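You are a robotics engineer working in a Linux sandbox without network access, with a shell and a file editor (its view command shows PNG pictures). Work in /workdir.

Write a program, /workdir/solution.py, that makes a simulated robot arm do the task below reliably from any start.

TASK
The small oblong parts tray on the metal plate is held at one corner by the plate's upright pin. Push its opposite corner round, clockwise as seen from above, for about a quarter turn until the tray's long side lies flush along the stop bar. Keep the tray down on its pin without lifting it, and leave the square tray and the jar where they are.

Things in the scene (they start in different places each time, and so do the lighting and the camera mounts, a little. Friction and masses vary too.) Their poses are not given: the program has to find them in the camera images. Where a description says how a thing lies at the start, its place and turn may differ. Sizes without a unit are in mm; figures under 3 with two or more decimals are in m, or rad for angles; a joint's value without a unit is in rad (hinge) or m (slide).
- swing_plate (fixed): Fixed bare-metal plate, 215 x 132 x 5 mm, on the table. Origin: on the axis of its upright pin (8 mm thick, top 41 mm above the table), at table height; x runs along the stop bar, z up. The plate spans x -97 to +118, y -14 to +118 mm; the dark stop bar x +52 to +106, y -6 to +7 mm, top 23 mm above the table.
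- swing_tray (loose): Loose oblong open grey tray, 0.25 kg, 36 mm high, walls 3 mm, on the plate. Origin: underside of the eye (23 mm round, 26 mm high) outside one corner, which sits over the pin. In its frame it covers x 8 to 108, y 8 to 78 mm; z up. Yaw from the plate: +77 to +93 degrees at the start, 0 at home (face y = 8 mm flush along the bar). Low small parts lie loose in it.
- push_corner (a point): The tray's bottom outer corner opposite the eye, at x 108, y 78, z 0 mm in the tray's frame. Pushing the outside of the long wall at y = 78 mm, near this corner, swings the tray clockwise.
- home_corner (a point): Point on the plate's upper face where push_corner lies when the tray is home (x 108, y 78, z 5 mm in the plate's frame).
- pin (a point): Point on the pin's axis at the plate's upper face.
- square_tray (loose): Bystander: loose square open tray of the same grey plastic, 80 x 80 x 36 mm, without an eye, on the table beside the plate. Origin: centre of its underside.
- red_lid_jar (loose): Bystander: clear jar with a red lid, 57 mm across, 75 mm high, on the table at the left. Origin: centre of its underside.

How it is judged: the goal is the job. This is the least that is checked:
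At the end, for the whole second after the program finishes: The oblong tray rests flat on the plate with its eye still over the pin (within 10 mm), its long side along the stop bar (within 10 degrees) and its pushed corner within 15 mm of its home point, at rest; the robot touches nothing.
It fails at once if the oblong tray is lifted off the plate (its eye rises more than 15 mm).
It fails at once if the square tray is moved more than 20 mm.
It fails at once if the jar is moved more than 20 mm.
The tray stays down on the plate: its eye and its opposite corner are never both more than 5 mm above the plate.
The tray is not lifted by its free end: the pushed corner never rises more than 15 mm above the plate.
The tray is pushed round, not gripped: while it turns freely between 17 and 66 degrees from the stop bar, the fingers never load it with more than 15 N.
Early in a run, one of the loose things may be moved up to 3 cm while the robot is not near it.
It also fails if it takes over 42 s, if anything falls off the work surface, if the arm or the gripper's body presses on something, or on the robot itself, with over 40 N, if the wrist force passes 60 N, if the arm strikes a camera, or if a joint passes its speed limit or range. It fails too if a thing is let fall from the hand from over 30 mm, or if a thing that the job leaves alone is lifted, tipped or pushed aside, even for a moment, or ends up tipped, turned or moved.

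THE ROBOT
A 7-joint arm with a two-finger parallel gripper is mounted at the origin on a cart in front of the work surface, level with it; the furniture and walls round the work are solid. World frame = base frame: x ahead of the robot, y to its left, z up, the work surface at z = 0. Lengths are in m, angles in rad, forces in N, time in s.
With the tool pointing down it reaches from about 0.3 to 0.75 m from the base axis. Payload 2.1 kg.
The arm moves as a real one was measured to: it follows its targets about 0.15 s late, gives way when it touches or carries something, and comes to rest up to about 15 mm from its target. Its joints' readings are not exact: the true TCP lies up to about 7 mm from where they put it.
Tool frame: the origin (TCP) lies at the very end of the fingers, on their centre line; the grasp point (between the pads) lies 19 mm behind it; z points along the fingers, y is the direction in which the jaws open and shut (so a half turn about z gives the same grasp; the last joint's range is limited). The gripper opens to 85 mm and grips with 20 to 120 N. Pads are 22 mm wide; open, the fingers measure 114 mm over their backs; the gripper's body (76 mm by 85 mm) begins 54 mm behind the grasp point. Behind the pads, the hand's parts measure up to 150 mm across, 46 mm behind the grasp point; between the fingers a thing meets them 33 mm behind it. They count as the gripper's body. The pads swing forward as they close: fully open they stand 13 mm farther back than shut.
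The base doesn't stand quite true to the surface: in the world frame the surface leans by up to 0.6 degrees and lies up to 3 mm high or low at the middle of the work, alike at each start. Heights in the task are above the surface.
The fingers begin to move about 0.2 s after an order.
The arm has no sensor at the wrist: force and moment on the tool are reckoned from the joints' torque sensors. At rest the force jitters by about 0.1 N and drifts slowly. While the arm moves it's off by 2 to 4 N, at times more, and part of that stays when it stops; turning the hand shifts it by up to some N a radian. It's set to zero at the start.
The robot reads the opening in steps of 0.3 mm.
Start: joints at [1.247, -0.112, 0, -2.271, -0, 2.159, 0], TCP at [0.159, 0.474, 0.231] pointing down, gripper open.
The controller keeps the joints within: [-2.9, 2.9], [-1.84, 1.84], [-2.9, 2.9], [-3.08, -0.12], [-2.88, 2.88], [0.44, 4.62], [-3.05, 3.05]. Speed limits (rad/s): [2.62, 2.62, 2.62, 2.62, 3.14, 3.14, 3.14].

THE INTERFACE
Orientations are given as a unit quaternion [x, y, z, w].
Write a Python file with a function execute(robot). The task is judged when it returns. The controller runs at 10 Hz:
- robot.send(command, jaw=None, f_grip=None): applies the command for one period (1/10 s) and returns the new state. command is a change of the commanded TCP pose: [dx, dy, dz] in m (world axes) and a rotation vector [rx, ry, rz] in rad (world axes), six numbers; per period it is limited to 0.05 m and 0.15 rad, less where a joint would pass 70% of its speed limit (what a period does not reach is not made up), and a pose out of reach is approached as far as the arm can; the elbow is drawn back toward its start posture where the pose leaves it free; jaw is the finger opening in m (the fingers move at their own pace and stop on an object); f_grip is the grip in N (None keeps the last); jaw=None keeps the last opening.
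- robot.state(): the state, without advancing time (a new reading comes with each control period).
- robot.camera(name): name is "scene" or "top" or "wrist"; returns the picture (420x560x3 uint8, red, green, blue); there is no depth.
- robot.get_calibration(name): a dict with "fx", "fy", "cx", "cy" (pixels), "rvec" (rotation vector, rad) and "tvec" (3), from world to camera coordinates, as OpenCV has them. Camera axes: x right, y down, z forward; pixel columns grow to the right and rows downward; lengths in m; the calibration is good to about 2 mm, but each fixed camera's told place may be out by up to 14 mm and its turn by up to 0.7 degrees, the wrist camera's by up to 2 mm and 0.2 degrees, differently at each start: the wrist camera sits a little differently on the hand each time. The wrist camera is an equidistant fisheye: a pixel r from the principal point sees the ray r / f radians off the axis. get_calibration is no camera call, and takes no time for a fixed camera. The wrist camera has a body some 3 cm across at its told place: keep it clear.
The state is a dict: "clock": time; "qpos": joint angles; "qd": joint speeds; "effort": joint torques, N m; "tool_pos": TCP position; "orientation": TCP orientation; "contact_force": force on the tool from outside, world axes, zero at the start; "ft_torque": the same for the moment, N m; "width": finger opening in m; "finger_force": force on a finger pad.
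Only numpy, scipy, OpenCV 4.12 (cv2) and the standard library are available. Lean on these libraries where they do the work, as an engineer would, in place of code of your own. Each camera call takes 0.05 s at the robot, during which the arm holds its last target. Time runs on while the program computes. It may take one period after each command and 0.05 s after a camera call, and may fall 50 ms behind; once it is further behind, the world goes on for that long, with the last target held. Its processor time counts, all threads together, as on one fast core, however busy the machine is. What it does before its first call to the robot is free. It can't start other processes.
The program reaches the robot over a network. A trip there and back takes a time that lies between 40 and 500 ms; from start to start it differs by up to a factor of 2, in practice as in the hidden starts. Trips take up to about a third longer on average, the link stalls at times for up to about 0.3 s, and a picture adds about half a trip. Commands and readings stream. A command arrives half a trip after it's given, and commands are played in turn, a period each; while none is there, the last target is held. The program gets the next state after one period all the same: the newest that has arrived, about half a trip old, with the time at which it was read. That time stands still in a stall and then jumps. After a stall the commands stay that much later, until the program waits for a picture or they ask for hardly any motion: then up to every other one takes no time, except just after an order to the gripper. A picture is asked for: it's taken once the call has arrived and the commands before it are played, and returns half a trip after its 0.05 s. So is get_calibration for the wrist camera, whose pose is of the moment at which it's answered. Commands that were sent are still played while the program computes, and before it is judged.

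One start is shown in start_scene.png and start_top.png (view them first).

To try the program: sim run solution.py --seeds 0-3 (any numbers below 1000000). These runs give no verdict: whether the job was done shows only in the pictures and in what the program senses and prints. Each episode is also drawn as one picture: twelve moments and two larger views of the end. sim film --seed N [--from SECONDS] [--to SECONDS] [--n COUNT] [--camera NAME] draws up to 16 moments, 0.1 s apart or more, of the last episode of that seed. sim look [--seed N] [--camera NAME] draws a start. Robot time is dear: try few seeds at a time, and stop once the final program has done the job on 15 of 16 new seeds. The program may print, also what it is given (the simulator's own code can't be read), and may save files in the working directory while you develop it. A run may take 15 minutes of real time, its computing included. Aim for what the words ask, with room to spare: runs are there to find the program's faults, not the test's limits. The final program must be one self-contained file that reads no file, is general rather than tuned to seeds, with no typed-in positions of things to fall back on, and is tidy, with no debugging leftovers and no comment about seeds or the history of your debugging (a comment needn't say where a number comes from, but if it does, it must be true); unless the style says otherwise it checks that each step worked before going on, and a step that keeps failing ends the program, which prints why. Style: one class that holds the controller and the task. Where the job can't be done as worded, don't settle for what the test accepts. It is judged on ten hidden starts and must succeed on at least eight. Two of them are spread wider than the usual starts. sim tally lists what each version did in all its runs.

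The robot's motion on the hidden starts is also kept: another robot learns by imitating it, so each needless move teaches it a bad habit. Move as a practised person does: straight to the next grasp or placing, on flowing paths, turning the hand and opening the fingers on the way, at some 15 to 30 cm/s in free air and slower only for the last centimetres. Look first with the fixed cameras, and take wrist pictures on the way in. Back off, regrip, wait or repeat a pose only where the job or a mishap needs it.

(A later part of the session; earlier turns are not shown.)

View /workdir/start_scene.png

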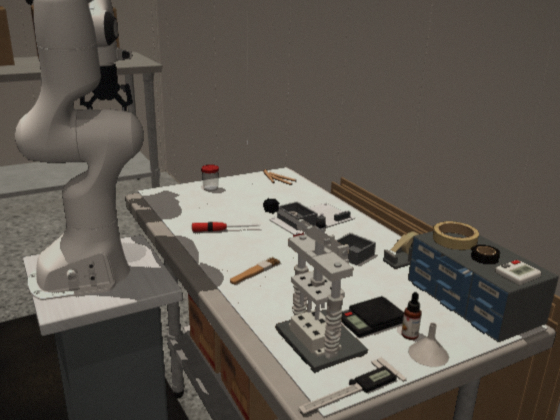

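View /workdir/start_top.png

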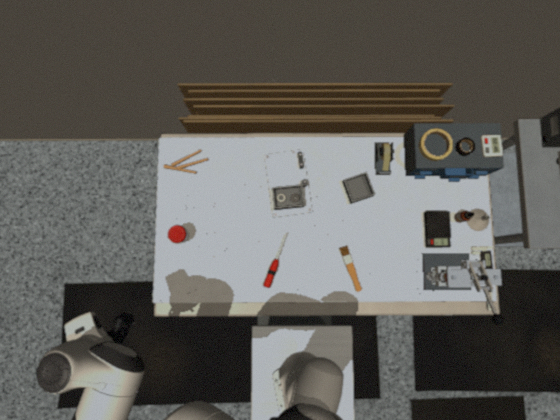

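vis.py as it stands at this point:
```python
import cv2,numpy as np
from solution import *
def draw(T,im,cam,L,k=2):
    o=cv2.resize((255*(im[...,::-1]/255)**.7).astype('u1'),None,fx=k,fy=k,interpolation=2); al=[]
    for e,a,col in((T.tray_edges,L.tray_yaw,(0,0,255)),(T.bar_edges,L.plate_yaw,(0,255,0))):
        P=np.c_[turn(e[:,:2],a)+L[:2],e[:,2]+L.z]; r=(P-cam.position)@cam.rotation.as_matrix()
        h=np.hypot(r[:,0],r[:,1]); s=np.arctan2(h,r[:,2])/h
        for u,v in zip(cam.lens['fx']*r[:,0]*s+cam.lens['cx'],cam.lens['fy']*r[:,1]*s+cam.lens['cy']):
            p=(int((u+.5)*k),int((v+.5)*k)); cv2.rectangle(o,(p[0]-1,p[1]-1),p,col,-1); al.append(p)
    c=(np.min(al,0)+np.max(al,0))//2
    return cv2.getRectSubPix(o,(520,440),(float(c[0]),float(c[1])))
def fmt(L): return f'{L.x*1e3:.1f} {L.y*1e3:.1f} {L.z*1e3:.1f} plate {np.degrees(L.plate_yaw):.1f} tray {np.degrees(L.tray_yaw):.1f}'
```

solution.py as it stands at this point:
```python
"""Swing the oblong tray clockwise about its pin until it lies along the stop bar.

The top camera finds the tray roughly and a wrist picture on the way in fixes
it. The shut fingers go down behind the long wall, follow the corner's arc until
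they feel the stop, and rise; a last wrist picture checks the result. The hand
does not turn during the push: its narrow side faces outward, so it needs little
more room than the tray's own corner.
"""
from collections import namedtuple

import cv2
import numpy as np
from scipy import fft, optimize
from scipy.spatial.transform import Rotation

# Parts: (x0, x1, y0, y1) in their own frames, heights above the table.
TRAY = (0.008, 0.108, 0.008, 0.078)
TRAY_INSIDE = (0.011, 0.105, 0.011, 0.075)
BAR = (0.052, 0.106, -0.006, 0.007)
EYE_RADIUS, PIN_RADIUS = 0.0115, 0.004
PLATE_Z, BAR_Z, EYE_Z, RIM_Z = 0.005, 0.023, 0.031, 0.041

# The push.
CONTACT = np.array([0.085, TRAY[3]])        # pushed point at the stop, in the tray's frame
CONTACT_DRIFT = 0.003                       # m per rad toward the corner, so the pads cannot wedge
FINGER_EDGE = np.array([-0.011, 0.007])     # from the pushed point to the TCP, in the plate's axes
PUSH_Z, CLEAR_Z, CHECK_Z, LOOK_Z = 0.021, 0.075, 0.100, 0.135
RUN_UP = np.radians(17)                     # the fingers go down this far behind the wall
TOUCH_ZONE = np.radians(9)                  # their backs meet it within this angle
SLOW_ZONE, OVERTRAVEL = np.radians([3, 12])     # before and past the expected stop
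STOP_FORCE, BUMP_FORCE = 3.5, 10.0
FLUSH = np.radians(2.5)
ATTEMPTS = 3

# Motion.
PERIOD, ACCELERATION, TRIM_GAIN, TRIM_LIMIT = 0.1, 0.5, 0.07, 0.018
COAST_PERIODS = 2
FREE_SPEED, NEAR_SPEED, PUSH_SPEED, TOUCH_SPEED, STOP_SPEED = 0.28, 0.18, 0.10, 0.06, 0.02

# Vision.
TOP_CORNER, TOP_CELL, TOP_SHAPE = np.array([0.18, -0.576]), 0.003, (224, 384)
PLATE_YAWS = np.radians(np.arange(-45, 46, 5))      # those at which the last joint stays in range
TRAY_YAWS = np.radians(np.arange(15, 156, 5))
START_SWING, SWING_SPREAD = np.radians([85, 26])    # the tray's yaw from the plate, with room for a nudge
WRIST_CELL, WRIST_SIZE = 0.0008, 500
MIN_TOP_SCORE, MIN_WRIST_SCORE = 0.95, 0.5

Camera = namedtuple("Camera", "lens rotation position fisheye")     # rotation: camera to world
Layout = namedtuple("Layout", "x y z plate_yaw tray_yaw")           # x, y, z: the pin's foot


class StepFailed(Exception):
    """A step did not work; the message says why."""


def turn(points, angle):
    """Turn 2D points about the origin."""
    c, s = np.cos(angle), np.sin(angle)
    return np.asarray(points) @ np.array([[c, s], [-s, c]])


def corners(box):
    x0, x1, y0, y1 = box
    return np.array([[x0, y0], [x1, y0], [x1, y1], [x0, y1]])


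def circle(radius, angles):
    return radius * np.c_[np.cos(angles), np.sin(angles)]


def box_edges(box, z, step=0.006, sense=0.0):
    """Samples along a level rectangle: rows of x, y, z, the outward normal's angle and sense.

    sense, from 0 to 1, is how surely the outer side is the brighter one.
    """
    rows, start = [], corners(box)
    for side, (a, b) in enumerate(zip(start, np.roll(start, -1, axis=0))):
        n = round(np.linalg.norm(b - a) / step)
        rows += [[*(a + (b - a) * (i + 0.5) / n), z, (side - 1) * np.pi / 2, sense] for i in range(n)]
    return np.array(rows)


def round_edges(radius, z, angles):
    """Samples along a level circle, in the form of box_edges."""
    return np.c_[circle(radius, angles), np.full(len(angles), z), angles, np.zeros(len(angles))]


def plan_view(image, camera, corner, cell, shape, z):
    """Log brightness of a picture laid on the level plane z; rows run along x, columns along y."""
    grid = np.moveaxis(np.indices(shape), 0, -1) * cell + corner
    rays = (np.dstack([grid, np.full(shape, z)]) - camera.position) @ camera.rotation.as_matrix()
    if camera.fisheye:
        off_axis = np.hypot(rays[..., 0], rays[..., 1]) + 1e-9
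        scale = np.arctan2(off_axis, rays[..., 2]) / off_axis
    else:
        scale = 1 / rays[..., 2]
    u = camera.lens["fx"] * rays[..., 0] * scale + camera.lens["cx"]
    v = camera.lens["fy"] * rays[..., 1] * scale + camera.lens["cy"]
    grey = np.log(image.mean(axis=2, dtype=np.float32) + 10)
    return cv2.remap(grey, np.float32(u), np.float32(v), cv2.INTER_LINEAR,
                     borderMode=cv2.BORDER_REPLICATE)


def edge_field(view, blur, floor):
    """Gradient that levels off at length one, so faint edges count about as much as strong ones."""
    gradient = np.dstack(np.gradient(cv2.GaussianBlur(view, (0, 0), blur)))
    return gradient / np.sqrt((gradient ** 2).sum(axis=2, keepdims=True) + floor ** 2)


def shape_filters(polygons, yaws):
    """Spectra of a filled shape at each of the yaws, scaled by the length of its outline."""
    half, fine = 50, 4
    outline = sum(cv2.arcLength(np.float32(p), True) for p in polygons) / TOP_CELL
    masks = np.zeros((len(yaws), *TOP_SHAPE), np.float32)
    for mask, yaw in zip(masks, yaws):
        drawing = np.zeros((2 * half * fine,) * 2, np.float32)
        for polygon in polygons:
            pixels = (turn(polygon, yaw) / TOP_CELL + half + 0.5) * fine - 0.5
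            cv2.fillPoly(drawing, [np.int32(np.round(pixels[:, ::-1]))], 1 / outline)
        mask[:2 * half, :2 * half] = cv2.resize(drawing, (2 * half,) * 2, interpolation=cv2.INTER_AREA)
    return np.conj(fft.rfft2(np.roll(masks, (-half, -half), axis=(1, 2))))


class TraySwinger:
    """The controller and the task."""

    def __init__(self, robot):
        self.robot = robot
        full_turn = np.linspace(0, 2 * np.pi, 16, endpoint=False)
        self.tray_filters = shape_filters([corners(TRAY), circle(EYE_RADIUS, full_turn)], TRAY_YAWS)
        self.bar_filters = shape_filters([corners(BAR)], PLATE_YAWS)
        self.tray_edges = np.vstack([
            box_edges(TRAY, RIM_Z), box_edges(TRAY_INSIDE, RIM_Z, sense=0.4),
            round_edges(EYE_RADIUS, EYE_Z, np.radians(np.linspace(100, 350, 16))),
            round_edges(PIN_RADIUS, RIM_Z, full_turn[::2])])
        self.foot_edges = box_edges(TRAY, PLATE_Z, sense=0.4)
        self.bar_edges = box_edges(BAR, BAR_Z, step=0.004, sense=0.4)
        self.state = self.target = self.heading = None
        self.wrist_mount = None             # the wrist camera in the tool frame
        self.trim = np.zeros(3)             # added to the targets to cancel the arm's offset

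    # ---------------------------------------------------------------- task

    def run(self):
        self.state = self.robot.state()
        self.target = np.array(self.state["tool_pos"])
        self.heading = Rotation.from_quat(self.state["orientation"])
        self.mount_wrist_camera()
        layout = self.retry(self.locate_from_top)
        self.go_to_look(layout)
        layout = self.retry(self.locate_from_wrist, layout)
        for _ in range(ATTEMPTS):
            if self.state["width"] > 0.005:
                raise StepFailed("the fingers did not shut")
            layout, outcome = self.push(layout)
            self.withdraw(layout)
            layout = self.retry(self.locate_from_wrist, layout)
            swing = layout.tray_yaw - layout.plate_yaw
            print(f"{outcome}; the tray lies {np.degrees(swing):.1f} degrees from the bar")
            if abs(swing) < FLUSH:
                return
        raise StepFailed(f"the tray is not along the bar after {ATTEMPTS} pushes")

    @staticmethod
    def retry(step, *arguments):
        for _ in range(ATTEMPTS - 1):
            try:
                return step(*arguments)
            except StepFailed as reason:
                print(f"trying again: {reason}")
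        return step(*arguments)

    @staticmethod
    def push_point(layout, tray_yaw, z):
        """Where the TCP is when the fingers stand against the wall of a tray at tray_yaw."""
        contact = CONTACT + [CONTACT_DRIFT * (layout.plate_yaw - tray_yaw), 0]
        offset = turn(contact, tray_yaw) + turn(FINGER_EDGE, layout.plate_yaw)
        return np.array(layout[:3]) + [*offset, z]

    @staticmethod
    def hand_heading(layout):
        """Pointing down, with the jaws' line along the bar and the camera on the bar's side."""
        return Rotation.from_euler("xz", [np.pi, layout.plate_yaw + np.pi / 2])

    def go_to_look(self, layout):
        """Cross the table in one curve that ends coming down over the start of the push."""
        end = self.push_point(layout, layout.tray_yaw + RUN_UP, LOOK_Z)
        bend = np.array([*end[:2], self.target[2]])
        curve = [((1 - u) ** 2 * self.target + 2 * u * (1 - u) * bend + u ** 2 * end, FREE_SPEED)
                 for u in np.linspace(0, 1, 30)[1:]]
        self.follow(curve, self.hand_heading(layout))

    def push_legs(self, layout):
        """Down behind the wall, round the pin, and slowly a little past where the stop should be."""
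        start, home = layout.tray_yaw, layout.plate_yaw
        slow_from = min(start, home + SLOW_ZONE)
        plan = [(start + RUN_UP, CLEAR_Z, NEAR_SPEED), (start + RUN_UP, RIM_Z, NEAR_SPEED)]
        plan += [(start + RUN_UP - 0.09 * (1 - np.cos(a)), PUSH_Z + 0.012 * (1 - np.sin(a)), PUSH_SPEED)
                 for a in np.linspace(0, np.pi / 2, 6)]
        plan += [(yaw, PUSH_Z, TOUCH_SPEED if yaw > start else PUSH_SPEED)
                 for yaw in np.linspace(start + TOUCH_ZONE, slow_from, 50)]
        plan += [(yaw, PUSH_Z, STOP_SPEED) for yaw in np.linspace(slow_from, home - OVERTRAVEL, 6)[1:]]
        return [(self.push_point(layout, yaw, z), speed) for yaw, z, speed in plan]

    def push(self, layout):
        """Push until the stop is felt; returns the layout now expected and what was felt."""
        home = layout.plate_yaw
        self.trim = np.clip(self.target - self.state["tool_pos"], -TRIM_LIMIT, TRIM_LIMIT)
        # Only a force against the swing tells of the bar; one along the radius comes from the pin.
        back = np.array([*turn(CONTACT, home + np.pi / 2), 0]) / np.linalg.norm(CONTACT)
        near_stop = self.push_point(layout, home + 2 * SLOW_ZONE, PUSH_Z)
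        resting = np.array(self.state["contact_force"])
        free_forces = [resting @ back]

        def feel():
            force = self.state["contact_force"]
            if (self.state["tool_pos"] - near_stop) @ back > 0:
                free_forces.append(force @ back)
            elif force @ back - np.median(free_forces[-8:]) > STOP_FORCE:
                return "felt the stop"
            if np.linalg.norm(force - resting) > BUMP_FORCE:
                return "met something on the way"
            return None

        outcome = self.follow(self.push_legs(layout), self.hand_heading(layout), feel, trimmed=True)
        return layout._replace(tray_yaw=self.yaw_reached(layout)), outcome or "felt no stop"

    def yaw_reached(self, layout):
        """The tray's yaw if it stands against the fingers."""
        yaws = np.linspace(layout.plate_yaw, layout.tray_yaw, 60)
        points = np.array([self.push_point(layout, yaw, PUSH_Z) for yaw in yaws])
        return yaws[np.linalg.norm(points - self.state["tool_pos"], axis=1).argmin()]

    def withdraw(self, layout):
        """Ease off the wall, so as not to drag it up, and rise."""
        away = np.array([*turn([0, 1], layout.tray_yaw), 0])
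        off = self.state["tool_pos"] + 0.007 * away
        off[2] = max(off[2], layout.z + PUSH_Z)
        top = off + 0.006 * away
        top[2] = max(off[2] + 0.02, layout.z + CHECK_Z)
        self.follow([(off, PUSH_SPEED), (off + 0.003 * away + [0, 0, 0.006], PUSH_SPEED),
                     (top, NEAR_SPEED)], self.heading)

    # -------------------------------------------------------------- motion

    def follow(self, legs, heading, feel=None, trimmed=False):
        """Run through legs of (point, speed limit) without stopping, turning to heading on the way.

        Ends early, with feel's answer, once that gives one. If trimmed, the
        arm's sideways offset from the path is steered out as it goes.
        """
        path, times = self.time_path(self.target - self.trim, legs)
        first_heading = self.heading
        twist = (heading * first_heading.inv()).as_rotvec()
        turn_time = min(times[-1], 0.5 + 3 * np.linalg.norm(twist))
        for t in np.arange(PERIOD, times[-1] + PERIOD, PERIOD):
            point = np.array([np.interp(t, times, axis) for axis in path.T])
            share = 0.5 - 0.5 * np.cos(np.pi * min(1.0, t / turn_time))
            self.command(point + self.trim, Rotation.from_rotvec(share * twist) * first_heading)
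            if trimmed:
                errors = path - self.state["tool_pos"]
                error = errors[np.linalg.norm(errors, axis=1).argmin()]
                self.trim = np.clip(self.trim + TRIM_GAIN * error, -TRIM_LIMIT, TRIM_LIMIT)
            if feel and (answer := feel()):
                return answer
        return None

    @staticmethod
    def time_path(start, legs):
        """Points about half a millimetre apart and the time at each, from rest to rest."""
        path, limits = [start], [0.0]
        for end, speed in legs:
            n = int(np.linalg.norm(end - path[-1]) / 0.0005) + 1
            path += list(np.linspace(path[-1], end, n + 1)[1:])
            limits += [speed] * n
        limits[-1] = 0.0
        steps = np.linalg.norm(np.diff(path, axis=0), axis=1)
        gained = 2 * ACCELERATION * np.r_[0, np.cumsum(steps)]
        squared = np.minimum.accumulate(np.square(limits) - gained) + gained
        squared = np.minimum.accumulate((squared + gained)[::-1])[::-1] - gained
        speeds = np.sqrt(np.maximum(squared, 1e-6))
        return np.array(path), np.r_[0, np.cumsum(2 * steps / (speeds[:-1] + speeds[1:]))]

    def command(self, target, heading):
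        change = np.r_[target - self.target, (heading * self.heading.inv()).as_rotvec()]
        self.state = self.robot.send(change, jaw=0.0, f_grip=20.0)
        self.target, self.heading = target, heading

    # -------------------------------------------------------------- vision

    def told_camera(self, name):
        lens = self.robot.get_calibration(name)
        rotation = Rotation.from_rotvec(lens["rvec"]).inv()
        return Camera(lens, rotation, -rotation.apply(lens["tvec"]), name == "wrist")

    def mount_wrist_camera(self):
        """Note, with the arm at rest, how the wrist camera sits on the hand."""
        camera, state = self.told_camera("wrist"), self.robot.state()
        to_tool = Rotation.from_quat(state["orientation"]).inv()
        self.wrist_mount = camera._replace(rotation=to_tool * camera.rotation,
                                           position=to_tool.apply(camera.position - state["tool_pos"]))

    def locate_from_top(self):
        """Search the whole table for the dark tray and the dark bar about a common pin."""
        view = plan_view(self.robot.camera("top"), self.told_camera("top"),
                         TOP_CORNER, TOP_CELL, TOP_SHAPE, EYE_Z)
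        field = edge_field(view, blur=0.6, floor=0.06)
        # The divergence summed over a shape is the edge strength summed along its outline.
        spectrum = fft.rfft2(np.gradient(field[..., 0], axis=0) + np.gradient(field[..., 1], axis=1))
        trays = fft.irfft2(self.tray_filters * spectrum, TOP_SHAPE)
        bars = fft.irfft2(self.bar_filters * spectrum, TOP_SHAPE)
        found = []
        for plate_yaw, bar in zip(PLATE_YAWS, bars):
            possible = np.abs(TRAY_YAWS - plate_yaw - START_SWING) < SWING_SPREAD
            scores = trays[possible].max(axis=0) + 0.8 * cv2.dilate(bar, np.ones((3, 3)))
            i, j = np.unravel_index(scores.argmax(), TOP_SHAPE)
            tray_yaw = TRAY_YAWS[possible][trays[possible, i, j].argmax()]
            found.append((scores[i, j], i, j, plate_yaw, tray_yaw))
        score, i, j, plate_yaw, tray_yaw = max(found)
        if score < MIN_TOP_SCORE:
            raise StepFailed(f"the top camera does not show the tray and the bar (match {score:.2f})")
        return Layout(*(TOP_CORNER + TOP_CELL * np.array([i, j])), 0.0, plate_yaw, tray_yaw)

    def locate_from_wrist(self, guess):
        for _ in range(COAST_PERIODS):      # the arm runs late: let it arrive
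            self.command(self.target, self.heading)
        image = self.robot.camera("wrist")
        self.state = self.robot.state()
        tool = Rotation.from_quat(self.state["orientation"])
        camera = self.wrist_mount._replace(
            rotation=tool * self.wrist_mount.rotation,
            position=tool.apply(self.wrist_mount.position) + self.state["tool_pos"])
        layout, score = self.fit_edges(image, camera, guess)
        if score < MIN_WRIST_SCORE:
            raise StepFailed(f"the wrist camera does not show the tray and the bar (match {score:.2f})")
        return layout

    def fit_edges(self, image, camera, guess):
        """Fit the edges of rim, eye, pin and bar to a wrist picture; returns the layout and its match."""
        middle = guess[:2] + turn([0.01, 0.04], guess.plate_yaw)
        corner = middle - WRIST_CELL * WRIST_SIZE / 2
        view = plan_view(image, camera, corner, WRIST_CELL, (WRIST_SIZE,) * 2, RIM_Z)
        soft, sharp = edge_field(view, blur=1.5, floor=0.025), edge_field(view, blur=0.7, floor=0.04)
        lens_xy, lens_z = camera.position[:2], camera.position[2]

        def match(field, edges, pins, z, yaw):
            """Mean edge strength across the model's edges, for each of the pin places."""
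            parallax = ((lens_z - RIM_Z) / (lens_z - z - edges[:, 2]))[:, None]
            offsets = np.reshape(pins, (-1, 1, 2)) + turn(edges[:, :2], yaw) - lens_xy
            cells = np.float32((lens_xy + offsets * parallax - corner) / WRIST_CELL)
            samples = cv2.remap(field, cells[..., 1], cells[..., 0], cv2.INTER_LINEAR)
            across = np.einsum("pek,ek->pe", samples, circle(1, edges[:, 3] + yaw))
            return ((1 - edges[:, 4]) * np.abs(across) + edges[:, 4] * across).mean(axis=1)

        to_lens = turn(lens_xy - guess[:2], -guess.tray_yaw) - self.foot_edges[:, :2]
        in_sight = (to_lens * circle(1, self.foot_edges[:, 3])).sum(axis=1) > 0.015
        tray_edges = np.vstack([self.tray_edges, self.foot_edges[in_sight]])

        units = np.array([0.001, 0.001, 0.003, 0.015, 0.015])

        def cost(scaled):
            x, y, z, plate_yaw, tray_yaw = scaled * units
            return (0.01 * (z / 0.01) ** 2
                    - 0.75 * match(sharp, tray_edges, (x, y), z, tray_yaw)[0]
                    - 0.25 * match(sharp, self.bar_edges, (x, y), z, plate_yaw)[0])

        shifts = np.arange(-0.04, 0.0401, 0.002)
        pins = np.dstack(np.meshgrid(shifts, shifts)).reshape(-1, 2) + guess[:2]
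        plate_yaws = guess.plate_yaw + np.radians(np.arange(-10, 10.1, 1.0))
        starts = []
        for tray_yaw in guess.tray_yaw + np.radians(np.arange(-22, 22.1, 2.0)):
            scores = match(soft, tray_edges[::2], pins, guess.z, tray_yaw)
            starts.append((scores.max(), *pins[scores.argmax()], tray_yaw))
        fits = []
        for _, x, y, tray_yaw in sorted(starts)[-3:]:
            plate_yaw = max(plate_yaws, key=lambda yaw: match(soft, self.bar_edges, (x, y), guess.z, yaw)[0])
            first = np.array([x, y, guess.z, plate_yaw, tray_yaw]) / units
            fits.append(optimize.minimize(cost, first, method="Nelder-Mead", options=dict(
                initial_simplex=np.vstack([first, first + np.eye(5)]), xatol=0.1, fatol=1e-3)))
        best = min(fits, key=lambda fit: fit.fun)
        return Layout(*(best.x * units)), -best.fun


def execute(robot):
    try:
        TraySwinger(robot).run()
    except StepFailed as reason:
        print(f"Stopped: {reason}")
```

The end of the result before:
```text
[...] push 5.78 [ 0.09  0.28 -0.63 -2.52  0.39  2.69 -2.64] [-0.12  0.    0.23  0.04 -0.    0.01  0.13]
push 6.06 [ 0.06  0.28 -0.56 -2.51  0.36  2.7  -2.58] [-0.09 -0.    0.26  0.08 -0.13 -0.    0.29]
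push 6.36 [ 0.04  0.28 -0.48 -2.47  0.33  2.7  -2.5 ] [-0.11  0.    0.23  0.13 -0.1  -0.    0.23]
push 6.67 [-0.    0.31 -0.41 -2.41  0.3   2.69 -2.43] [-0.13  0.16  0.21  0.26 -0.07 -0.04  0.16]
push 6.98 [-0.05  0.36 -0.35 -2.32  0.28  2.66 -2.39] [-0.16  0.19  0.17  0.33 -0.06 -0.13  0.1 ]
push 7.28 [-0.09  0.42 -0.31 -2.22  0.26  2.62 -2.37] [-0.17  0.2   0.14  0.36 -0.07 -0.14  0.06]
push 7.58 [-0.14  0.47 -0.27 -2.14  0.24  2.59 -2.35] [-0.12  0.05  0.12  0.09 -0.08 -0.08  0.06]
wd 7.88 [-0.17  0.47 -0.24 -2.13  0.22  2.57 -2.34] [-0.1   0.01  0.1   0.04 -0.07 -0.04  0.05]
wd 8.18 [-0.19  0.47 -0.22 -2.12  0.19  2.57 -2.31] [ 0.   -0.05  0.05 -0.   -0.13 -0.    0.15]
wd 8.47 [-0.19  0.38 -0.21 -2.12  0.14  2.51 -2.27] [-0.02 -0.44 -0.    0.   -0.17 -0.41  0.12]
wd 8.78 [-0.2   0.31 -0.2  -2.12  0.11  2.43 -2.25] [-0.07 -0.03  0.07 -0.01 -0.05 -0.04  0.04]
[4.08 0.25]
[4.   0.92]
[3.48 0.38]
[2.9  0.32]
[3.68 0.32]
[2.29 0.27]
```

```bash
cd /workdir; python3 - <<'E'
s=open('solution.py').read()
def rep(a,b):
    global s
    assert a in s,a
    s=s.replace(a,b)
a=s.index('        """Cross the table in one'); b=s.index("        self.follow(curve,")
s=s[:a]+'''        """Sweep round the base in one curve that ends coming down over the start of the push."""
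        ends = np.array([self.target, self.push_point(layout, layout.tray_yaw + RUN_UP, LOOK_Z)])
        u = np.linspace(0, 1, 40)[1:]
        reach = np.interp(u * (2 - u), [0, 1], np.hypot(ends[:, 0], ends[:, 1]))
        bearing = np.interp(u * (2 - u), [0, 1], np.arctan2(ends[:, 1], ends[:, 0]))
        height = np.interp(u ** 2, [0, 1], ends[:, 2])
        curve = [(point, FREE_SPEED) for point in np.c_[reach[:, None] * circle(1, bearing), height]]
'''+s[b:]
rep('+ 0.007 * away','+ 0.009 * away')
open('solution.py','w').write(s)
E
cat solution.py hook.py > dev.py
cat dev.py - > inj.py <<'E'
_Dev=Dev
class Dev(_Dev):
    n=0
    def push(self, layout):
        self.n+=1
        if self.n==1: layout=layout._replace(tray_yaw=layout.tray_yaw-np.radians(21))
        return super().push(layout)
    def push_legs(self, layout):
        legs=super().push_legs(layout)
        return legs[:-14] if self.n==2 else legs
E
sim run inj.py --seeds 3; sim run dev.py --seeds 168; python3 an.py 2; python3 - <<'E'
import pickle,glob
from vis import *
np.set_printoptions(precision=2,suppress=True,linewidth=200)
log,fits=pickle.load(open(sorted(glob.glob('data/r_*'))[-1],'rb'))
for ph,t,tr,s in log[::5]: print(ph,round(s['clock'],2),s['qpos'],s['tool_pos'])
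E
```

View /workdir/v.png

```text
seed 3: ran (15.74 s, 0.76 s of it while the program computed)
  peaks (forces smoothed over 0.04 s; joint_speed as a share of its limit): {'wrist_N': 24.89, 'joint_speed': 0.28}
  printed:
    met something on the way; the tray lies 76.3 degrees from the bar
    felt no stop; the tray lies 16.3 degrees from the bar
    felt the stop; the tray lies -0.3 degrees from the bar
    data/r_1799220098704.pkl
seed 3 drawn, picture: /workdir/pics/film_14_3.png
1 run
seed 168: ran (11.31 s, 0.38 s of it while the program computed)
  peaks (forces smoothed over 0.04 s; joint_speed as a share of its limit): {'wrist_N': 6.87, 'joint_speed': 0.3}
  printed:
    felt the stop; the tray lies -0.5 degrees from the bar
    data/r_1799220112684.pkl
seed 168 drawn, picture: /workdir/pics/film_15_168.png
1 run
data/r_1799220098704.pkl
   529.5 72.3 5.5 plate 4.8 tray 89.2 0.82 | guess 522.0 63.0 0.0 plate 5.0 tray 90.0 qd 0.137 t 2.925
   528.3 72.3 3.0 plate 4.9 tray 81.1 0.81 | guess 529.5 72.3 5.5 plate 4.8 tray 68.2 qd 0.053 t 5.8167
   528.6 70.2 3.4 plate 5.4 tray 21.7 0.77 | guess 528.3 72.3 3.0 plate 4.9 tray 32.0 qd 0.004 t 10.1333
   530.4 69.0 2.3 plate 4.3 tray 4.1 0.81 | guess 528.6 70.2 3.4 plate 5.4 tray 5.4 qd 0.006 t 14.2
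   end [73.5 84.8 19.5] Fmax 7.0 z min 12.5 z med 20.5 outer y 127.5
data/r_1799220112684.pkl
   466.3 -330.9 -2.3 plate 10.3 tray 88.2 0.84 | guess 462.0 -324.0 0.0 plate 15.0 tray 90.0 qd 0.205 t 4.6333
   466.3 -332.6 -2.7 plate 10.2 tray 9.6 0.8 | guess 466.3 -330.9 -2.3 plate 10.3 tray 10.3 qd 0.016 t 9.7917
   end [76.5 86.3 19.7] Fmax 6.5 z min 19.6 z med 22.2 outer y 119.0
go 0.47 [ 1.25 -0.11 -0.   -2.27 -0.    2.16  0.  ] [0.16 0.47 0.23]
go 0.96 [ 1.22 -0.11 -0.04 -2.27 -0.    2.16 -0.08] [0.19 0.46 0.23]
go 1.46 [ 1.09 -0.11 -0.18 -2.28 -0.02  2.16 -0.48] [0.31 0.39 0.23]
go 1.96 [ 0.94 -0.14 -0.31 -2.31 -0.05  2.16 -0.94] [0.39 0.28 0.22]
go 2.46 [ 0.76 -0.17 -0.43 -2.35 -0.08  2.16 -1.36] [0.45 0.15 0.22]
go 2.97 [ 0.55 -0.2  -0.52 -2.38 -0.12  2.16 -1.69] [0.46 0.01 0.21]
go 3.45 [ 0.33 -0.22 -0.59 -2.43 -0.16  2.2  -1.96] [ 0.43 -0.12  0.2 ]
go 3.96 [ 0.09 -0.22 -0.67 -2.5  -0.18  2.28 -2.24] [ 0.37 -0.24  0.17]
go 4.46 [-0.02 -0.15 -0.64 -2.56 -0.15  2.4  -2.36] [ 0.35 -0.26  0.14]
push 5.33 [-0.11 -0.11 -0.54 -2.56 -0.09  2.45 -2.38] [ 0.35 -0.26  0.12]
push 5.83 [-0.19  0.16 -0.42 -2.56  0.13  2.68 -2.47] [ 0.35 -0.27  0.04]
push 6.33 [-0.24  0.22 -0.32 -2.54  0.17  2.72 -2.48] [ 0.37 -0.25  0.02]
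push 6.83 [-0.25  0.24 -0.23 -2.5   0.16  2.72 -2.39] [ 0.41 -0.22  0.02]
push 7.33 [-0.25  0.31 -0.17 -2.39  0.14  2.7  -2.31] [ 0.46 -0.21  0.02]
push 7.82 [-0.26  0.41 -0.14 -2.22  0.13  2.64 -2.28] [ 0.51 -0.22  0.02]
push 8.33 [-0.3   0.46 -0.12 -2.13  0.12  2.59 -2.27] [ 0.53 -0.23  0.02]
wd 8.83 [-0.32  0.46 -0.1  -2.11  0.1   2.57 -2.25] [ 0.53 -0.23  0.02]
wd 9.32 [-0.32  0.36 -0.08 -2.11  0.07  2.48 -2.21] [ 0.54 -0.22  0.07]
```

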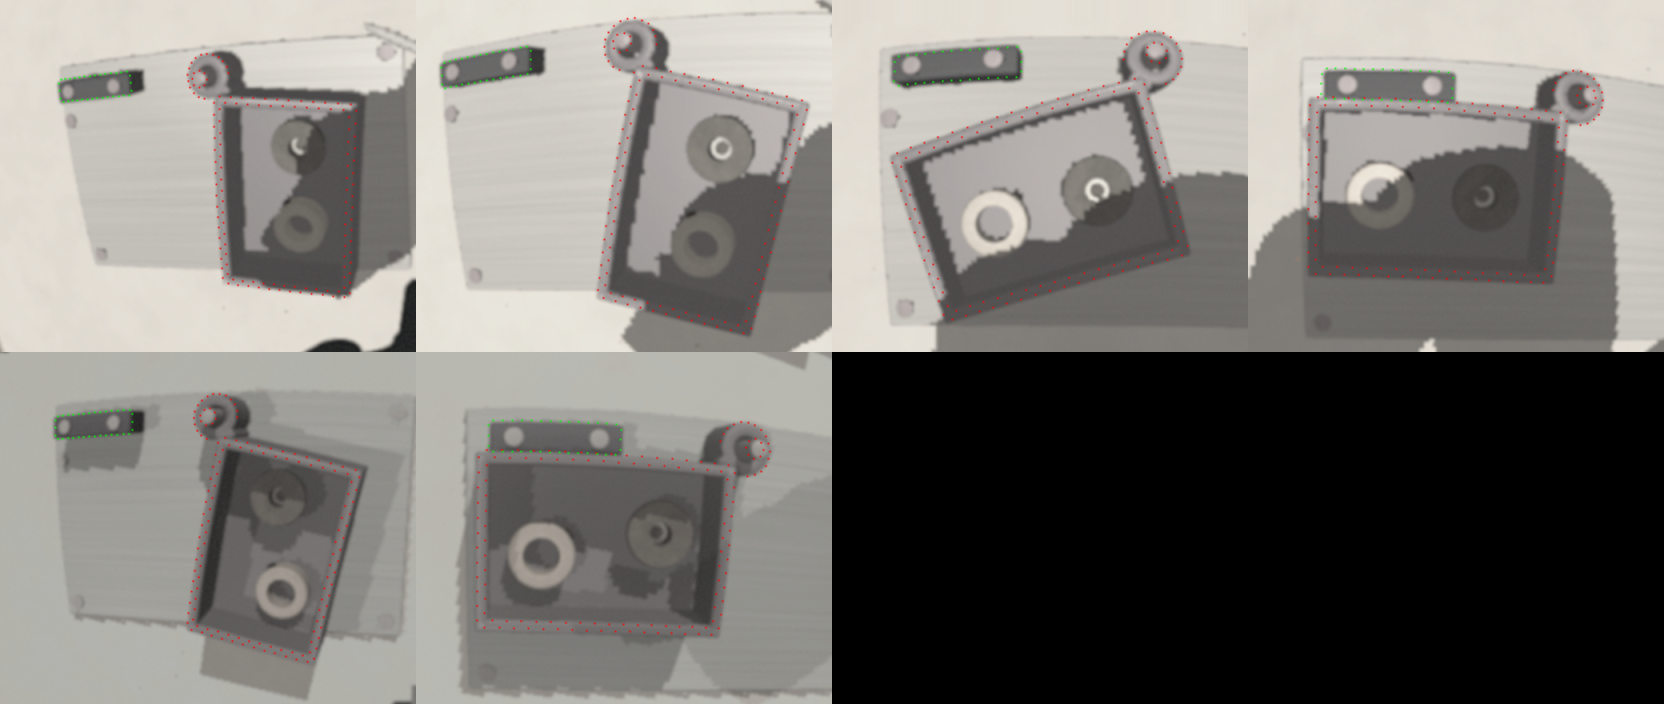

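```bash
cd /workdir; cat solution.py; awk 'length>110' solution.py
```

```text
"""Swing the oblong tray clockwise about its pin until it lies along the stop bar.

The top camera finds the tray roughly and a wrist picture on the way in fixes
it. The shut fingers go down behind the long wall, follow the corner's arc until
they feel the stop, and rise; a last wrist picture checks the result. The hand
does not turn during the push: its narrow side faces outward, so it needs little
more room than the tray's own corner.
"""
from collections import namedtuple

import cv2
import numpy as np
from scipy import fft, optimize
from scipy.spatial.transform import Rotation

# Parts: (x0, x1, y0, y1) in their own frames, heights above the table.
TRAY = (0.008, 0.108, 0.008, 0.078)
TRAY_INSIDE = (0.011, 0.105, 0.011, 0.075)
BAR = (0.052, 0.106, -0.006, 0.007)
EYE_RADIUS, PIN_RADIUS = 0.0115, 0.004
PLATE_Z, BAR_Z, EYE_Z, RIM_Z = 0.005, 0.023, 0.031, 0.041

# The push.
CONTACT = np.array([0.085, TRAY[3]])        # pushed point at the stop, in the tray's frame
CONTACT_DRIFT = 0.003                       # m per rad toward the corner, so the pads cannot wedge
FINGER_EDGE = np.array([-0.011, 0.007])     # from the pushed point to the TCP, in the plate's axes
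PUSH_Z, CLEAR_Z, CHECK_Z, LOOK_Z = 0.021, 0.075, 0.100, 0.135
RUN_UP = np.radians(17)                     # the fingers go down this far behind the wall
TOUCH_ZONE = np.radians(9)                  # their backs meet it within this angle
SLOW_ZONE, OVERTRAVEL = np.radians([3, 12])     # before and past the expected stop
STOP_FORCE, BUMP_FORCE = 3.5, 10.0
FLUSH = np.radians(2.5)
ATTEMPTS = 3

# Motion.
PERIOD, ACCELERATION, TRIM_GAIN, TRIM_LIMIT = 0.1, 0.5, 0.07, 0.018
COAST_PERIODS = 2
FREE_SPEED, NEAR_SPEED, PUSH_SPEED, TOUCH_SPEED, STOP_SPEED = 0.28, 0.18, 0.10, 0.06, 0.02

# Vision.
TOP_CORNER, TOP_CELL, TOP_SHAPE = np.array([0.18, -0.576]), 0.003, (224, 384)
PLATE_YAWS = np.radians(np.arange(-45, 46, 5))      # those at which the last joint stays in range
TRAY_YAWS = np.radians(np.arange(15, 156, 5))
START_SWING, SWING_SPREAD = np.radians([85, 26])    # the tray's yaw from the plate, with room for a nudge
WRIST_CELL, WRIST_SIZE = 0.0008, 500
MIN_TOP_SCORE, MIN_WRIST_SCORE = 0.95, 0.5

Camera = namedtuple("Camera", "lens rotation position fisheye")     # rotation: camera to world
Layout = namedtuple("Layout", "x y z plate_yaw tray_yaw")           # x, y, z: the pin's foot


class StepFailed(Exception):
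    """A step did not work; the message says why."""


def turn(points, angle):
    """Turn 2D points about the origin."""
    c, s = np.cos(angle), np.sin(angle)
    return np.asarray(points) @ np.array([[c, s], [-s, c]])


def corners(box):
    x0, x1, y0, y1 = box
    return np.array([[x0, y0], [x1, y0], [x1, y1], [x0, y1]])


def circle(radius, angles):
    return radius * np.c_[np.cos(angles), np.sin(angles)]


def box_edges(box, z, step=0.006, sense=0.0):
    """Samples along a level rectangle: rows of x, y, z, the outward normal's angle and sense.

    sense, from 0 to 1, is how surely the outer side is the brighter one.
    """
    rows, start = [], corners(box)
    for side, (a, b) in enumerate(zip(start, np.roll(start, -1, axis=0))):
        n = round(np.linalg.norm(b - a) / step)
        rows += [[*(a + (b - a) * (i + 0.5) / n), z, (side - 1) * np.pi / 2, sense] for i in range(n)]
    return np.array(rows)


def round_edges(radius, z, angles):
    """Samples along a level circle, in the form of box_edges."""
    return np.c_[circle(radius, angles), np.full(len(angles), z), angles, np.zeros(len(angles))]


def plan_view(image, camera, corner, cell, shape, z):
    """Log brightness of a picture laid on the level plane z; rows run along x, columns along y."""
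    grid = np.moveaxis(np.indices(shape), 0, -1) * cell + corner
    rays = (np.dstack([grid, np.full(shape, z)]) - camera.position) @ camera.rotation.as_matrix()
    if camera.fisheye:
        off_axis = np.hypot(rays[..., 0], rays[..., 1]) + 1e-9
        scale = np.arctan2(off_axis, rays[..., 2]) / off_axis
    else:
        scale = 1 / rays[..., 2]
    u = camera.lens["fx"] * rays[..., 0] * scale + camera.lens["cx"]
    v = camera.lens["fy"] * rays[..., 1] * scale + camera.lens["cy"]
    grey = np.log(image.mean(axis=2, dtype=np.float32) + 10)
    return cv2.remap(grey, np.float32(u), np.float32(v), cv2.INTER_LINEAR,
                     borderMode=cv2.BORDER_REPLICATE)


def edge_field(view, blur, floor):
    """Gradient that levels off at length one, so faint edges count about as much as strong ones."""
    gradient = np.dstack(np.gradient(cv2.GaussianBlur(view, (0, 0), blur)))
    return gradient / np.sqrt((gradient ** 2).sum(axis=2, keepdims=True) + floor ** 2)


def shape_filters(polygons, yaws):
    """Spectra of a filled shape at each of the yaws, scaled by the length of its outline."""
    half, fine = 50, 4
    outline = sum(cv2.arcLength(np.float32(p), True) for p in polygons) / TOP_CELL
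    masks = np.zeros((len(yaws), *TOP_SHAPE), np.float32)
    for mask, yaw in zip(masks, yaws):
        drawing = np.zeros((2 * half * fine,) * 2, np.float32)
        for polygon in polygons:
            pixels = (turn(polygon, yaw) / TOP_CELL + half + 0.5) * fine - 0.5
            cv2.fillPoly(drawing, [np.int32(np.round(pixels[:, ::-1]))], 1 / outline)
        mask[:2 * half, :2 * half] = cv2.resize(drawing, (2 * half,) * 2, interpolation=cv2.INTER_AREA)
    return np.conj(fft.rfft2(np.roll(masks, (-half, -half), axis=(1, 2))))


class TraySwinger:
    """The controller and the task."""

    def __init__(self, robot):
        self.robot = robot
        full_turn = np.linspace(0, 2 * np.pi, 16, endpoint=False)
        self.tray_filters = shape_filters([corners(TRAY), circle(EYE_RADIUS, full_turn)], TRAY_YAWS)
        self.bar_filters = shape_filters([corners(BAR)], PLATE_YAWS)
        self.tray_edges = np.vstack([
            box_edges(TRAY, RIM_Z), box_edges(TRAY_INSIDE, RIM_Z, sense=0.4),
            round_edges(EYE_RADIUS, EYE_Z, np.radians(np.linspace(100, 350, 16))),
            round_edges(PIN_RADIUS, RIM_Z, full_turn[::2])])
        self.foot_edges = box_edges(TRAY, PLATE_Z, sense=0.4)
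        self.bar_edges = box_edges(BAR, BAR_Z, step=0.004, sense=0.4)
        self.state = self.target = self.heading = None
        self.wrist_mount = None             # the wrist camera in the tool frame
        self.trim = np.zeros(3)             # added to the targets to cancel the arm's offset

    # ---------------------------------------------------------------- task

    def run(self):
        self.state = self.robot.state()
        self.target = np.array(self.state["tool_pos"])
        self.heading = Rotation.from_quat(self.state["orientation"])
        self.mount_wrist_camera()
        layout = self.retry(self.locate_from_top)
        self.go_to_look(layout)
        layout = self.retry(self.locate_from_wrist, layout)
        for _ in range(ATTEMPTS):
            if self.state["width"] > 0.005:
                raise StepFailed("the fingers did not shut")
            layout, outcome = self.push(layout)
            self.withdraw(layout)
            layout = self.retry(self.locate_from_wrist, layout)
            swing = layout.tray_yaw - layout.plate_yaw
            print(f"{outcome}; the tray lies {np.degrees(swing):.1f} degrees from the bar")
            if abs(swing) < FLUSH:
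                return
        raise StepFailed(f"the tray is not along the bar after {ATTEMPTS} pushes")

    @staticmethod
    def retry(step, *arguments):
        for _ in range(ATTEMPTS - 1):
            try:
                return step(*arguments)
            except StepFailed as reason:
                print(f"trying again: {reason}")
        return step(*arguments)

    @staticmethod
    def push_point(layout, tray_yaw, z):
        """Where the TCP is when the fingers stand against the wall of a tray at tray_yaw."""
        contact = CONTACT + [CONTACT_DRIFT * (layout.plate_yaw - tray_yaw), 0]
        offset = turn(contact, tray_yaw) + turn(FINGER_EDGE, layout.plate_yaw)
        return np.array(layout[:3]) + [*offset, z]

    @staticmethod
    def hand_heading(layout):
        """Pointing down, with the jaws' line along the bar and the camera on the bar's side."""
        return Rotation.from_euler("xz", [np.pi, layout.plate_yaw + np.pi / 2])

    def go_to_look(self, layout):
        """Sweep round the base in one curve that ends coming down over the start of the push."""
        ends = np.array([self.target, self.push_point(layout, layout.tray_yaw + RUN_UP, LOOK_Z)])
        u = np.linspace(0, 1, 40)[1:]
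        reach = np.interp(u * (2 - u), [0, 1], np.hypot(ends[:, 0], ends[:, 1]))
        bearing = np.interp(u * (2 - u), [0, 1], np.arctan2(ends[:, 1], ends[:, 0]))
        height = np.interp(u ** 2, [0, 1], ends[:, 2])
        curve = [(point, FREE_SPEED) for point in np.c_[reach[:, None] * circle(1, bearing), height]]
        self.follow(curve, self.hand_heading(layout))

    def push_legs(self, layout):
        """Down behind the wall, round the pin, and slowly a little past where the stop should be."""
        start, home = layout.tray_yaw, layout.plate_yaw
        slow_from = min(start, home + SLOW_ZONE)
        plan = [(start + RUN_UP, CLEAR_Z, NEAR_SPEED), (start + RUN_UP, RIM_Z, NEAR_SPEED)]
        plan += [(start + RUN_UP - 0.09 * (1 - np.cos(a)), PUSH_Z + 0.012 * (1 - np.sin(a)), PUSH_SPEED)
                 for a in np.linspace(0, np.pi / 2, 6)]
        plan += [(yaw, PUSH_Z, TOUCH_SPEED if yaw > start else PUSH_SPEED)
                 for yaw in np.linspace(start + TOUCH_ZONE, slow_from, 50)]
        plan += [(yaw, PUSH_Z, STOP_SPEED) for yaw in np.linspace(slow_from, home - OVERTRAVEL, 6)[1:]]
        return [(self.push_point(layout, yaw, z), speed) for yaw, z, speed in plan]

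    def push(self, layout):
        """Push until the stop is felt; returns the layout now expected and what was felt."""
        home = layout.plate_yaw
        self.trim = np.clip(self.target - self.state["tool_pos"], -TRIM_LIMIT, TRIM_LIMIT)
        # Only a force against the swing tells of the bar; one along the radius comes from the pin.
        back = np.array([*turn(CONTACT, home + np.pi / 2), 0]) / np.linalg.norm(CONTACT)
        near_stop = self.push_point(layout, home + 2 * SLOW_ZONE, PUSH_Z)
        resting = np.array(self.state["contact_force"])
        free_forces = [resting @ back]

        def feel():
            force = self.state["contact_force"]
            if (self.state["tool_pos"] - near_stop) @ back > 0:
                free_forces.append(force @ back)
            elif force @ back - np.median(free_forces[-8:]) > STOP_FORCE:
                return "felt the stop"
            if np.linalg.norm(force - resting) > BUMP_FORCE:
                return "met something on the way"
            return None

        outcome = self.follow(self.push_legs(layout), self.hand_heading(layout), feel, trimmed=True)
        return layout._replace(tray_yaw=self.yaw_reached(layout)), outcome or "felt no stop"

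    def yaw_reached(self, layout):
        """The tray's yaw if it stands against the fingers."""
        yaws = np.linspace(layout.plate_yaw, layout.tray_yaw, 60)
        points = np.array([self.push_point(layout, yaw, PUSH_Z) for yaw in yaws])
        return yaws[np.linalg.norm(points - self.state["tool_pos"], axis=1).argmin()]

    def withdraw(self, layout):
        """Ease off the wall, so as not to drag it up, and rise."""
        away = np.array([*turn([0, 1], layout.tray_yaw), 0])
        off = self.state["tool_pos"] + 0.009 * away
        off[2] = max(off[2], layout.z + PUSH_Z)
        top = off + 0.006 * away
        top[2] = max(off[2] + 0.02, layout.z + CHECK_Z)
        self.follow([(off, PUSH_SPEED), (off + 0.003 * away + [0, 0, 0.006], PUSH_SPEED),
                     (top, NEAR_SPEED)], self.heading)

    # -------------------------------------------------------------- motion

    def follow(self, legs, heading, feel=None, trimmed=False):
        """Run through legs of (point, speed limit) without stopping, turning to heading on the way.

        Ends early, with feel's answer, once that gives one. If trimmed, the
        arm's sideways offset from the path is steered out as it goes.
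        """
        path, times = self.time_path(self.target - self.trim, legs)
        first_heading = self.heading
        twist = (heading * first_heading.inv()).as_rotvec()
        turn_time = min(times[-1], 0.5 + 3 * np.linalg.norm(twist))
        for t in np.arange(PERIOD, times[-1] + PERIOD, PERIOD):
            point = np.array([np.interp(t, times, axis) for axis in path.T])
            share = 0.5 - 0.5 * np.cos(np.pi * min(1.0, t / turn_time))
            self.command(point + self.trim, Rotation.from_rotvec(share * twist) * first_heading)
            if trimmed:
                errors = path - self.state["tool_pos"]
                error = errors[np.linalg.norm(errors, axis=1).argmin()]
                self.trim = np.clip(self.trim + TRIM_GAIN * error, -TRIM_LIMIT, TRIM_LIMIT)
            if feel and (answer := feel()):
                return answer
        return None

    @staticmethod
    def time_path(start, legs):
        """Points about half a millimetre apart and the time at each, from rest to rest."""
        path, limits = [start], [0.0]
        for end, speed in legs:
            n = int(np.linalg.norm(end - path[-1]) / 0.0005) + 1
            path += list(np.linspace(path[-1], end, n + 1)[1:])
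            limits += [speed] * n
        limits[-1] = 0.0
        steps = np.linalg.norm(np.diff(path, axis=0), axis=1)
        gained = 2 * ACCELERATION * np.r_[0, np.cumsum(steps)]
        squared = np.minimum.accumulate(np.square(limits) - gained) + gained
        squared = np.minimum.accumulate((squared + gained)[::-1])[::-1] - gained
        speeds = np.sqrt(np.maximum(squared, 1e-6))
        return np.array(path), np.r_[0, np.cumsum(2 * steps / (speeds[:-1] + speeds[1:]))]

    def command(self, target, heading):
        change = np.r_[target - self.target, (heading * self.heading.inv()).as_rotvec()]
        self.state = self.robot.send(change, jaw=0.0, f_grip=20.0)
        self.target, self.heading = target, heading

    # -------------------------------------------------------------- vision

    def told_camera(self, name):
        lens = self.robot.get_calibration(name)
        rotation = Rotation.from_rotvec(lens["rvec"]).inv()
        return Camera(lens, rotation, -rotation.apply(lens["tvec"]), name == "wrist")

    def mount_wrist_camera(self):
        """Note, with the arm at rest, how the wrist camera sits on the hand."""
        camera, state = self.told_camera("wrist"), self.robot.state()
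        to_tool = Rotation.from_quat(state["orientation"]).inv()
        self.wrist_mount = camera._replace(rotation=to_tool * camera.rotation,
                                           position=to_tool.apply(camera.position - state["tool_pos"]))

    def locate_from_top(self):
        """Search the whole table for the dark tray and the dark bar about a common pin."""
        view = plan_view(self.robot.camera("top"), self.told_camera("top"),
                         TOP_CORNER, TOP_CELL, TOP_SHAPE, EYE_Z)
        field = edge_field(view, blur=0.6, floor=0.06)
        # The divergence summed over a shape is the edge strength summed along its outline.
        spectrum = fft.rfft2(np.gradient(field[..., 0], axis=0) + np.gradient(field[..., 1], axis=1))
        trays = fft.irfft2(self.tray_filters * spectrum, TOP_SHAPE)
        bars = fft.irfft2(self.bar_filters * spectrum, TOP_SHAPE)
        found = []
        for plate_yaw, bar in zip(PLATE_YAWS, bars):
            possible = np.abs(TRAY_YAWS - plate_yaw - START_SWING) < SWING_SPREAD
            scores = trays[possible].max(axis=0) + 0.8 * cv2.dilate(bar, np.ones((3, 3)))
            i, j = np.unravel_index(scores.argmax(), TOP_SHAPE)
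            tray_yaw = TRAY_YAWS[possible][trays[possible, i, j].argmax()]
            found.append((scores[i, j], i, j, plate_yaw, tray_yaw))
        score, i, j, plate_yaw, tray_yaw = max(found)
        if score < MIN_TOP_SCORE:
            raise StepFailed(f"the top camera does not show the tray and the bar (match {score:.2f})")
        return Layout(*(TOP_CORNER + TOP_CELL * np.array([i, j])), 0.0, plate_yaw, tray_yaw)

    def locate_from_wrist(self, guess):
        for _ in range(COAST_PERIODS):      # the arm runs late: let it arrive
            self.command(self.target, self.heading)
        image = self.robot.camera("wrist")
        self.state = self.robot.state()
        tool = Rotation.from_quat(self.state["orientation"])
        camera = self.wrist_mount._replace(
            rotation=tool * self.wrist_mount.rotation,
            position=tool.apply(self.wrist_mount.position) + self.state["tool_pos"])
        layout, score = self.fit_edges(image, camera, guess)
        if score < MIN_WRIST_SCORE:
            raise StepFailed(f"the wrist camera does not show the tray and the bar (match {score:.2f})")
        return layout

    def fit_edges(self, image, camera, guess):
        """Fit the edges of rim, eye, pin and bar to a wrist picture; returns the layout and its match."""
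        middle = guess[:2] + turn([0.01, 0.04], guess.plate_yaw)
        corner = middle - WRIST_CELL * WRIST_SIZE / 2
        view = plan_view(image, camera, corner, WRIST_CELL, (WRIST_SIZE,) * 2, RIM_Z)
        soft, sharp = edge_field(view, blur=1.5, floor=0.025), edge_field(view, blur=0.7, floor=0.04)
        lens_xy, lens_z = camera.position[:2], camera.position[2]

        def match(field, edges, pins, z, yaw):
            """Mean edge strength across the model's edges, for each of the pin places."""
            parallax = ((lens_z - RIM_Z) / (lens_z - z - edges[:, 2]))[:, None]
            offsets = np.reshape(pins, (-1, 1, 2)) + turn(edges[:, :2], yaw) - lens_xy
            cells = np.float32((lens_xy + offsets * parallax - corner) / WRIST_CELL)
            samples = cv2.remap(field, cells[..., 1], cells[..., 0], cv2.INTER_LINEAR)
            across = np.einsum("pek,ek->pe", samples, circle(1, edges[:, 3] + yaw))
            return ((1 - edges[:, 4]) * np.abs(across) + edges[:, 4] * across).mean(axis=1)

        to_lens = turn(lens_xy - guess[:2], -guess.tray_yaw) - self.foot_edges[:, :2]
        in_sight = (to_lens * circle(1, self.foot_edges[:, 3])).sum(axis=1) > 0.015
        tray_edges = np.vstack([self.tray_edges, self.foot_edges[in_sight]])

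        units = np.array([0.001, 0.001, 0.003, 0.015, 0.015])

        def cost(scaled):
            x, y, z, plate_yaw, tray_yaw = scaled * units
            return (0.01 * (z / 0.01) ** 2
                    - 0.75 * match(sharp, tray_edges, (x, y), z, tray_yaw)[0]
                    - 0.25 * match(sharp, self.bar_edges, (x, y), z, plate_yaw)[0])

        shifts = np.arange(-0.04, 0.0401, 0.002)
        pins = np.dstack(np.meshgrid(shifts, shifts)).reshape(-1, 2) + guess[:2]
        plate_yaws = guess.plate_yaw + np.radians(np.arange(-10, 10.1, 1.0))
        starts = []
        for tray_yaw in guess.tray_yaw + np.radians(np.arange(-22, 22.1, 2.0)):
            scores = match(soft, tray_edges[::2], pins, guess.z, tray_yaw)
            starts.append((scores.max(), *pins[scores.argmax()], tray_yaw))
        fits = []
        for _, x, y, tray_yaw in sorted(starts)[-3:]:
            plate_yaw = max(plate_yaws, key=lambda yaw: match(soft, self.bar_edges, (x, y), guess.z, yaw)[0])
            first = np.array([x, y, guess.z, plate_yaw, tray_yaw]) / units
            fits.append(optimize.minimize(cost, first, method="Nelder-Mead", options=dict(
                initial_simplex=np.vstack([first, first + np.eye(5)]), xatol=0.1, fatol=1e-3)))
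        best = min(fits, key=lambda fit: fit.fun)
        return Layout(*(best.x * units)), -best.fun


def execute(robot):
    try:
        TraySwinger(robot).run()
    except StepFailed as reason:
        print(f"Stopped: {reason}")
```

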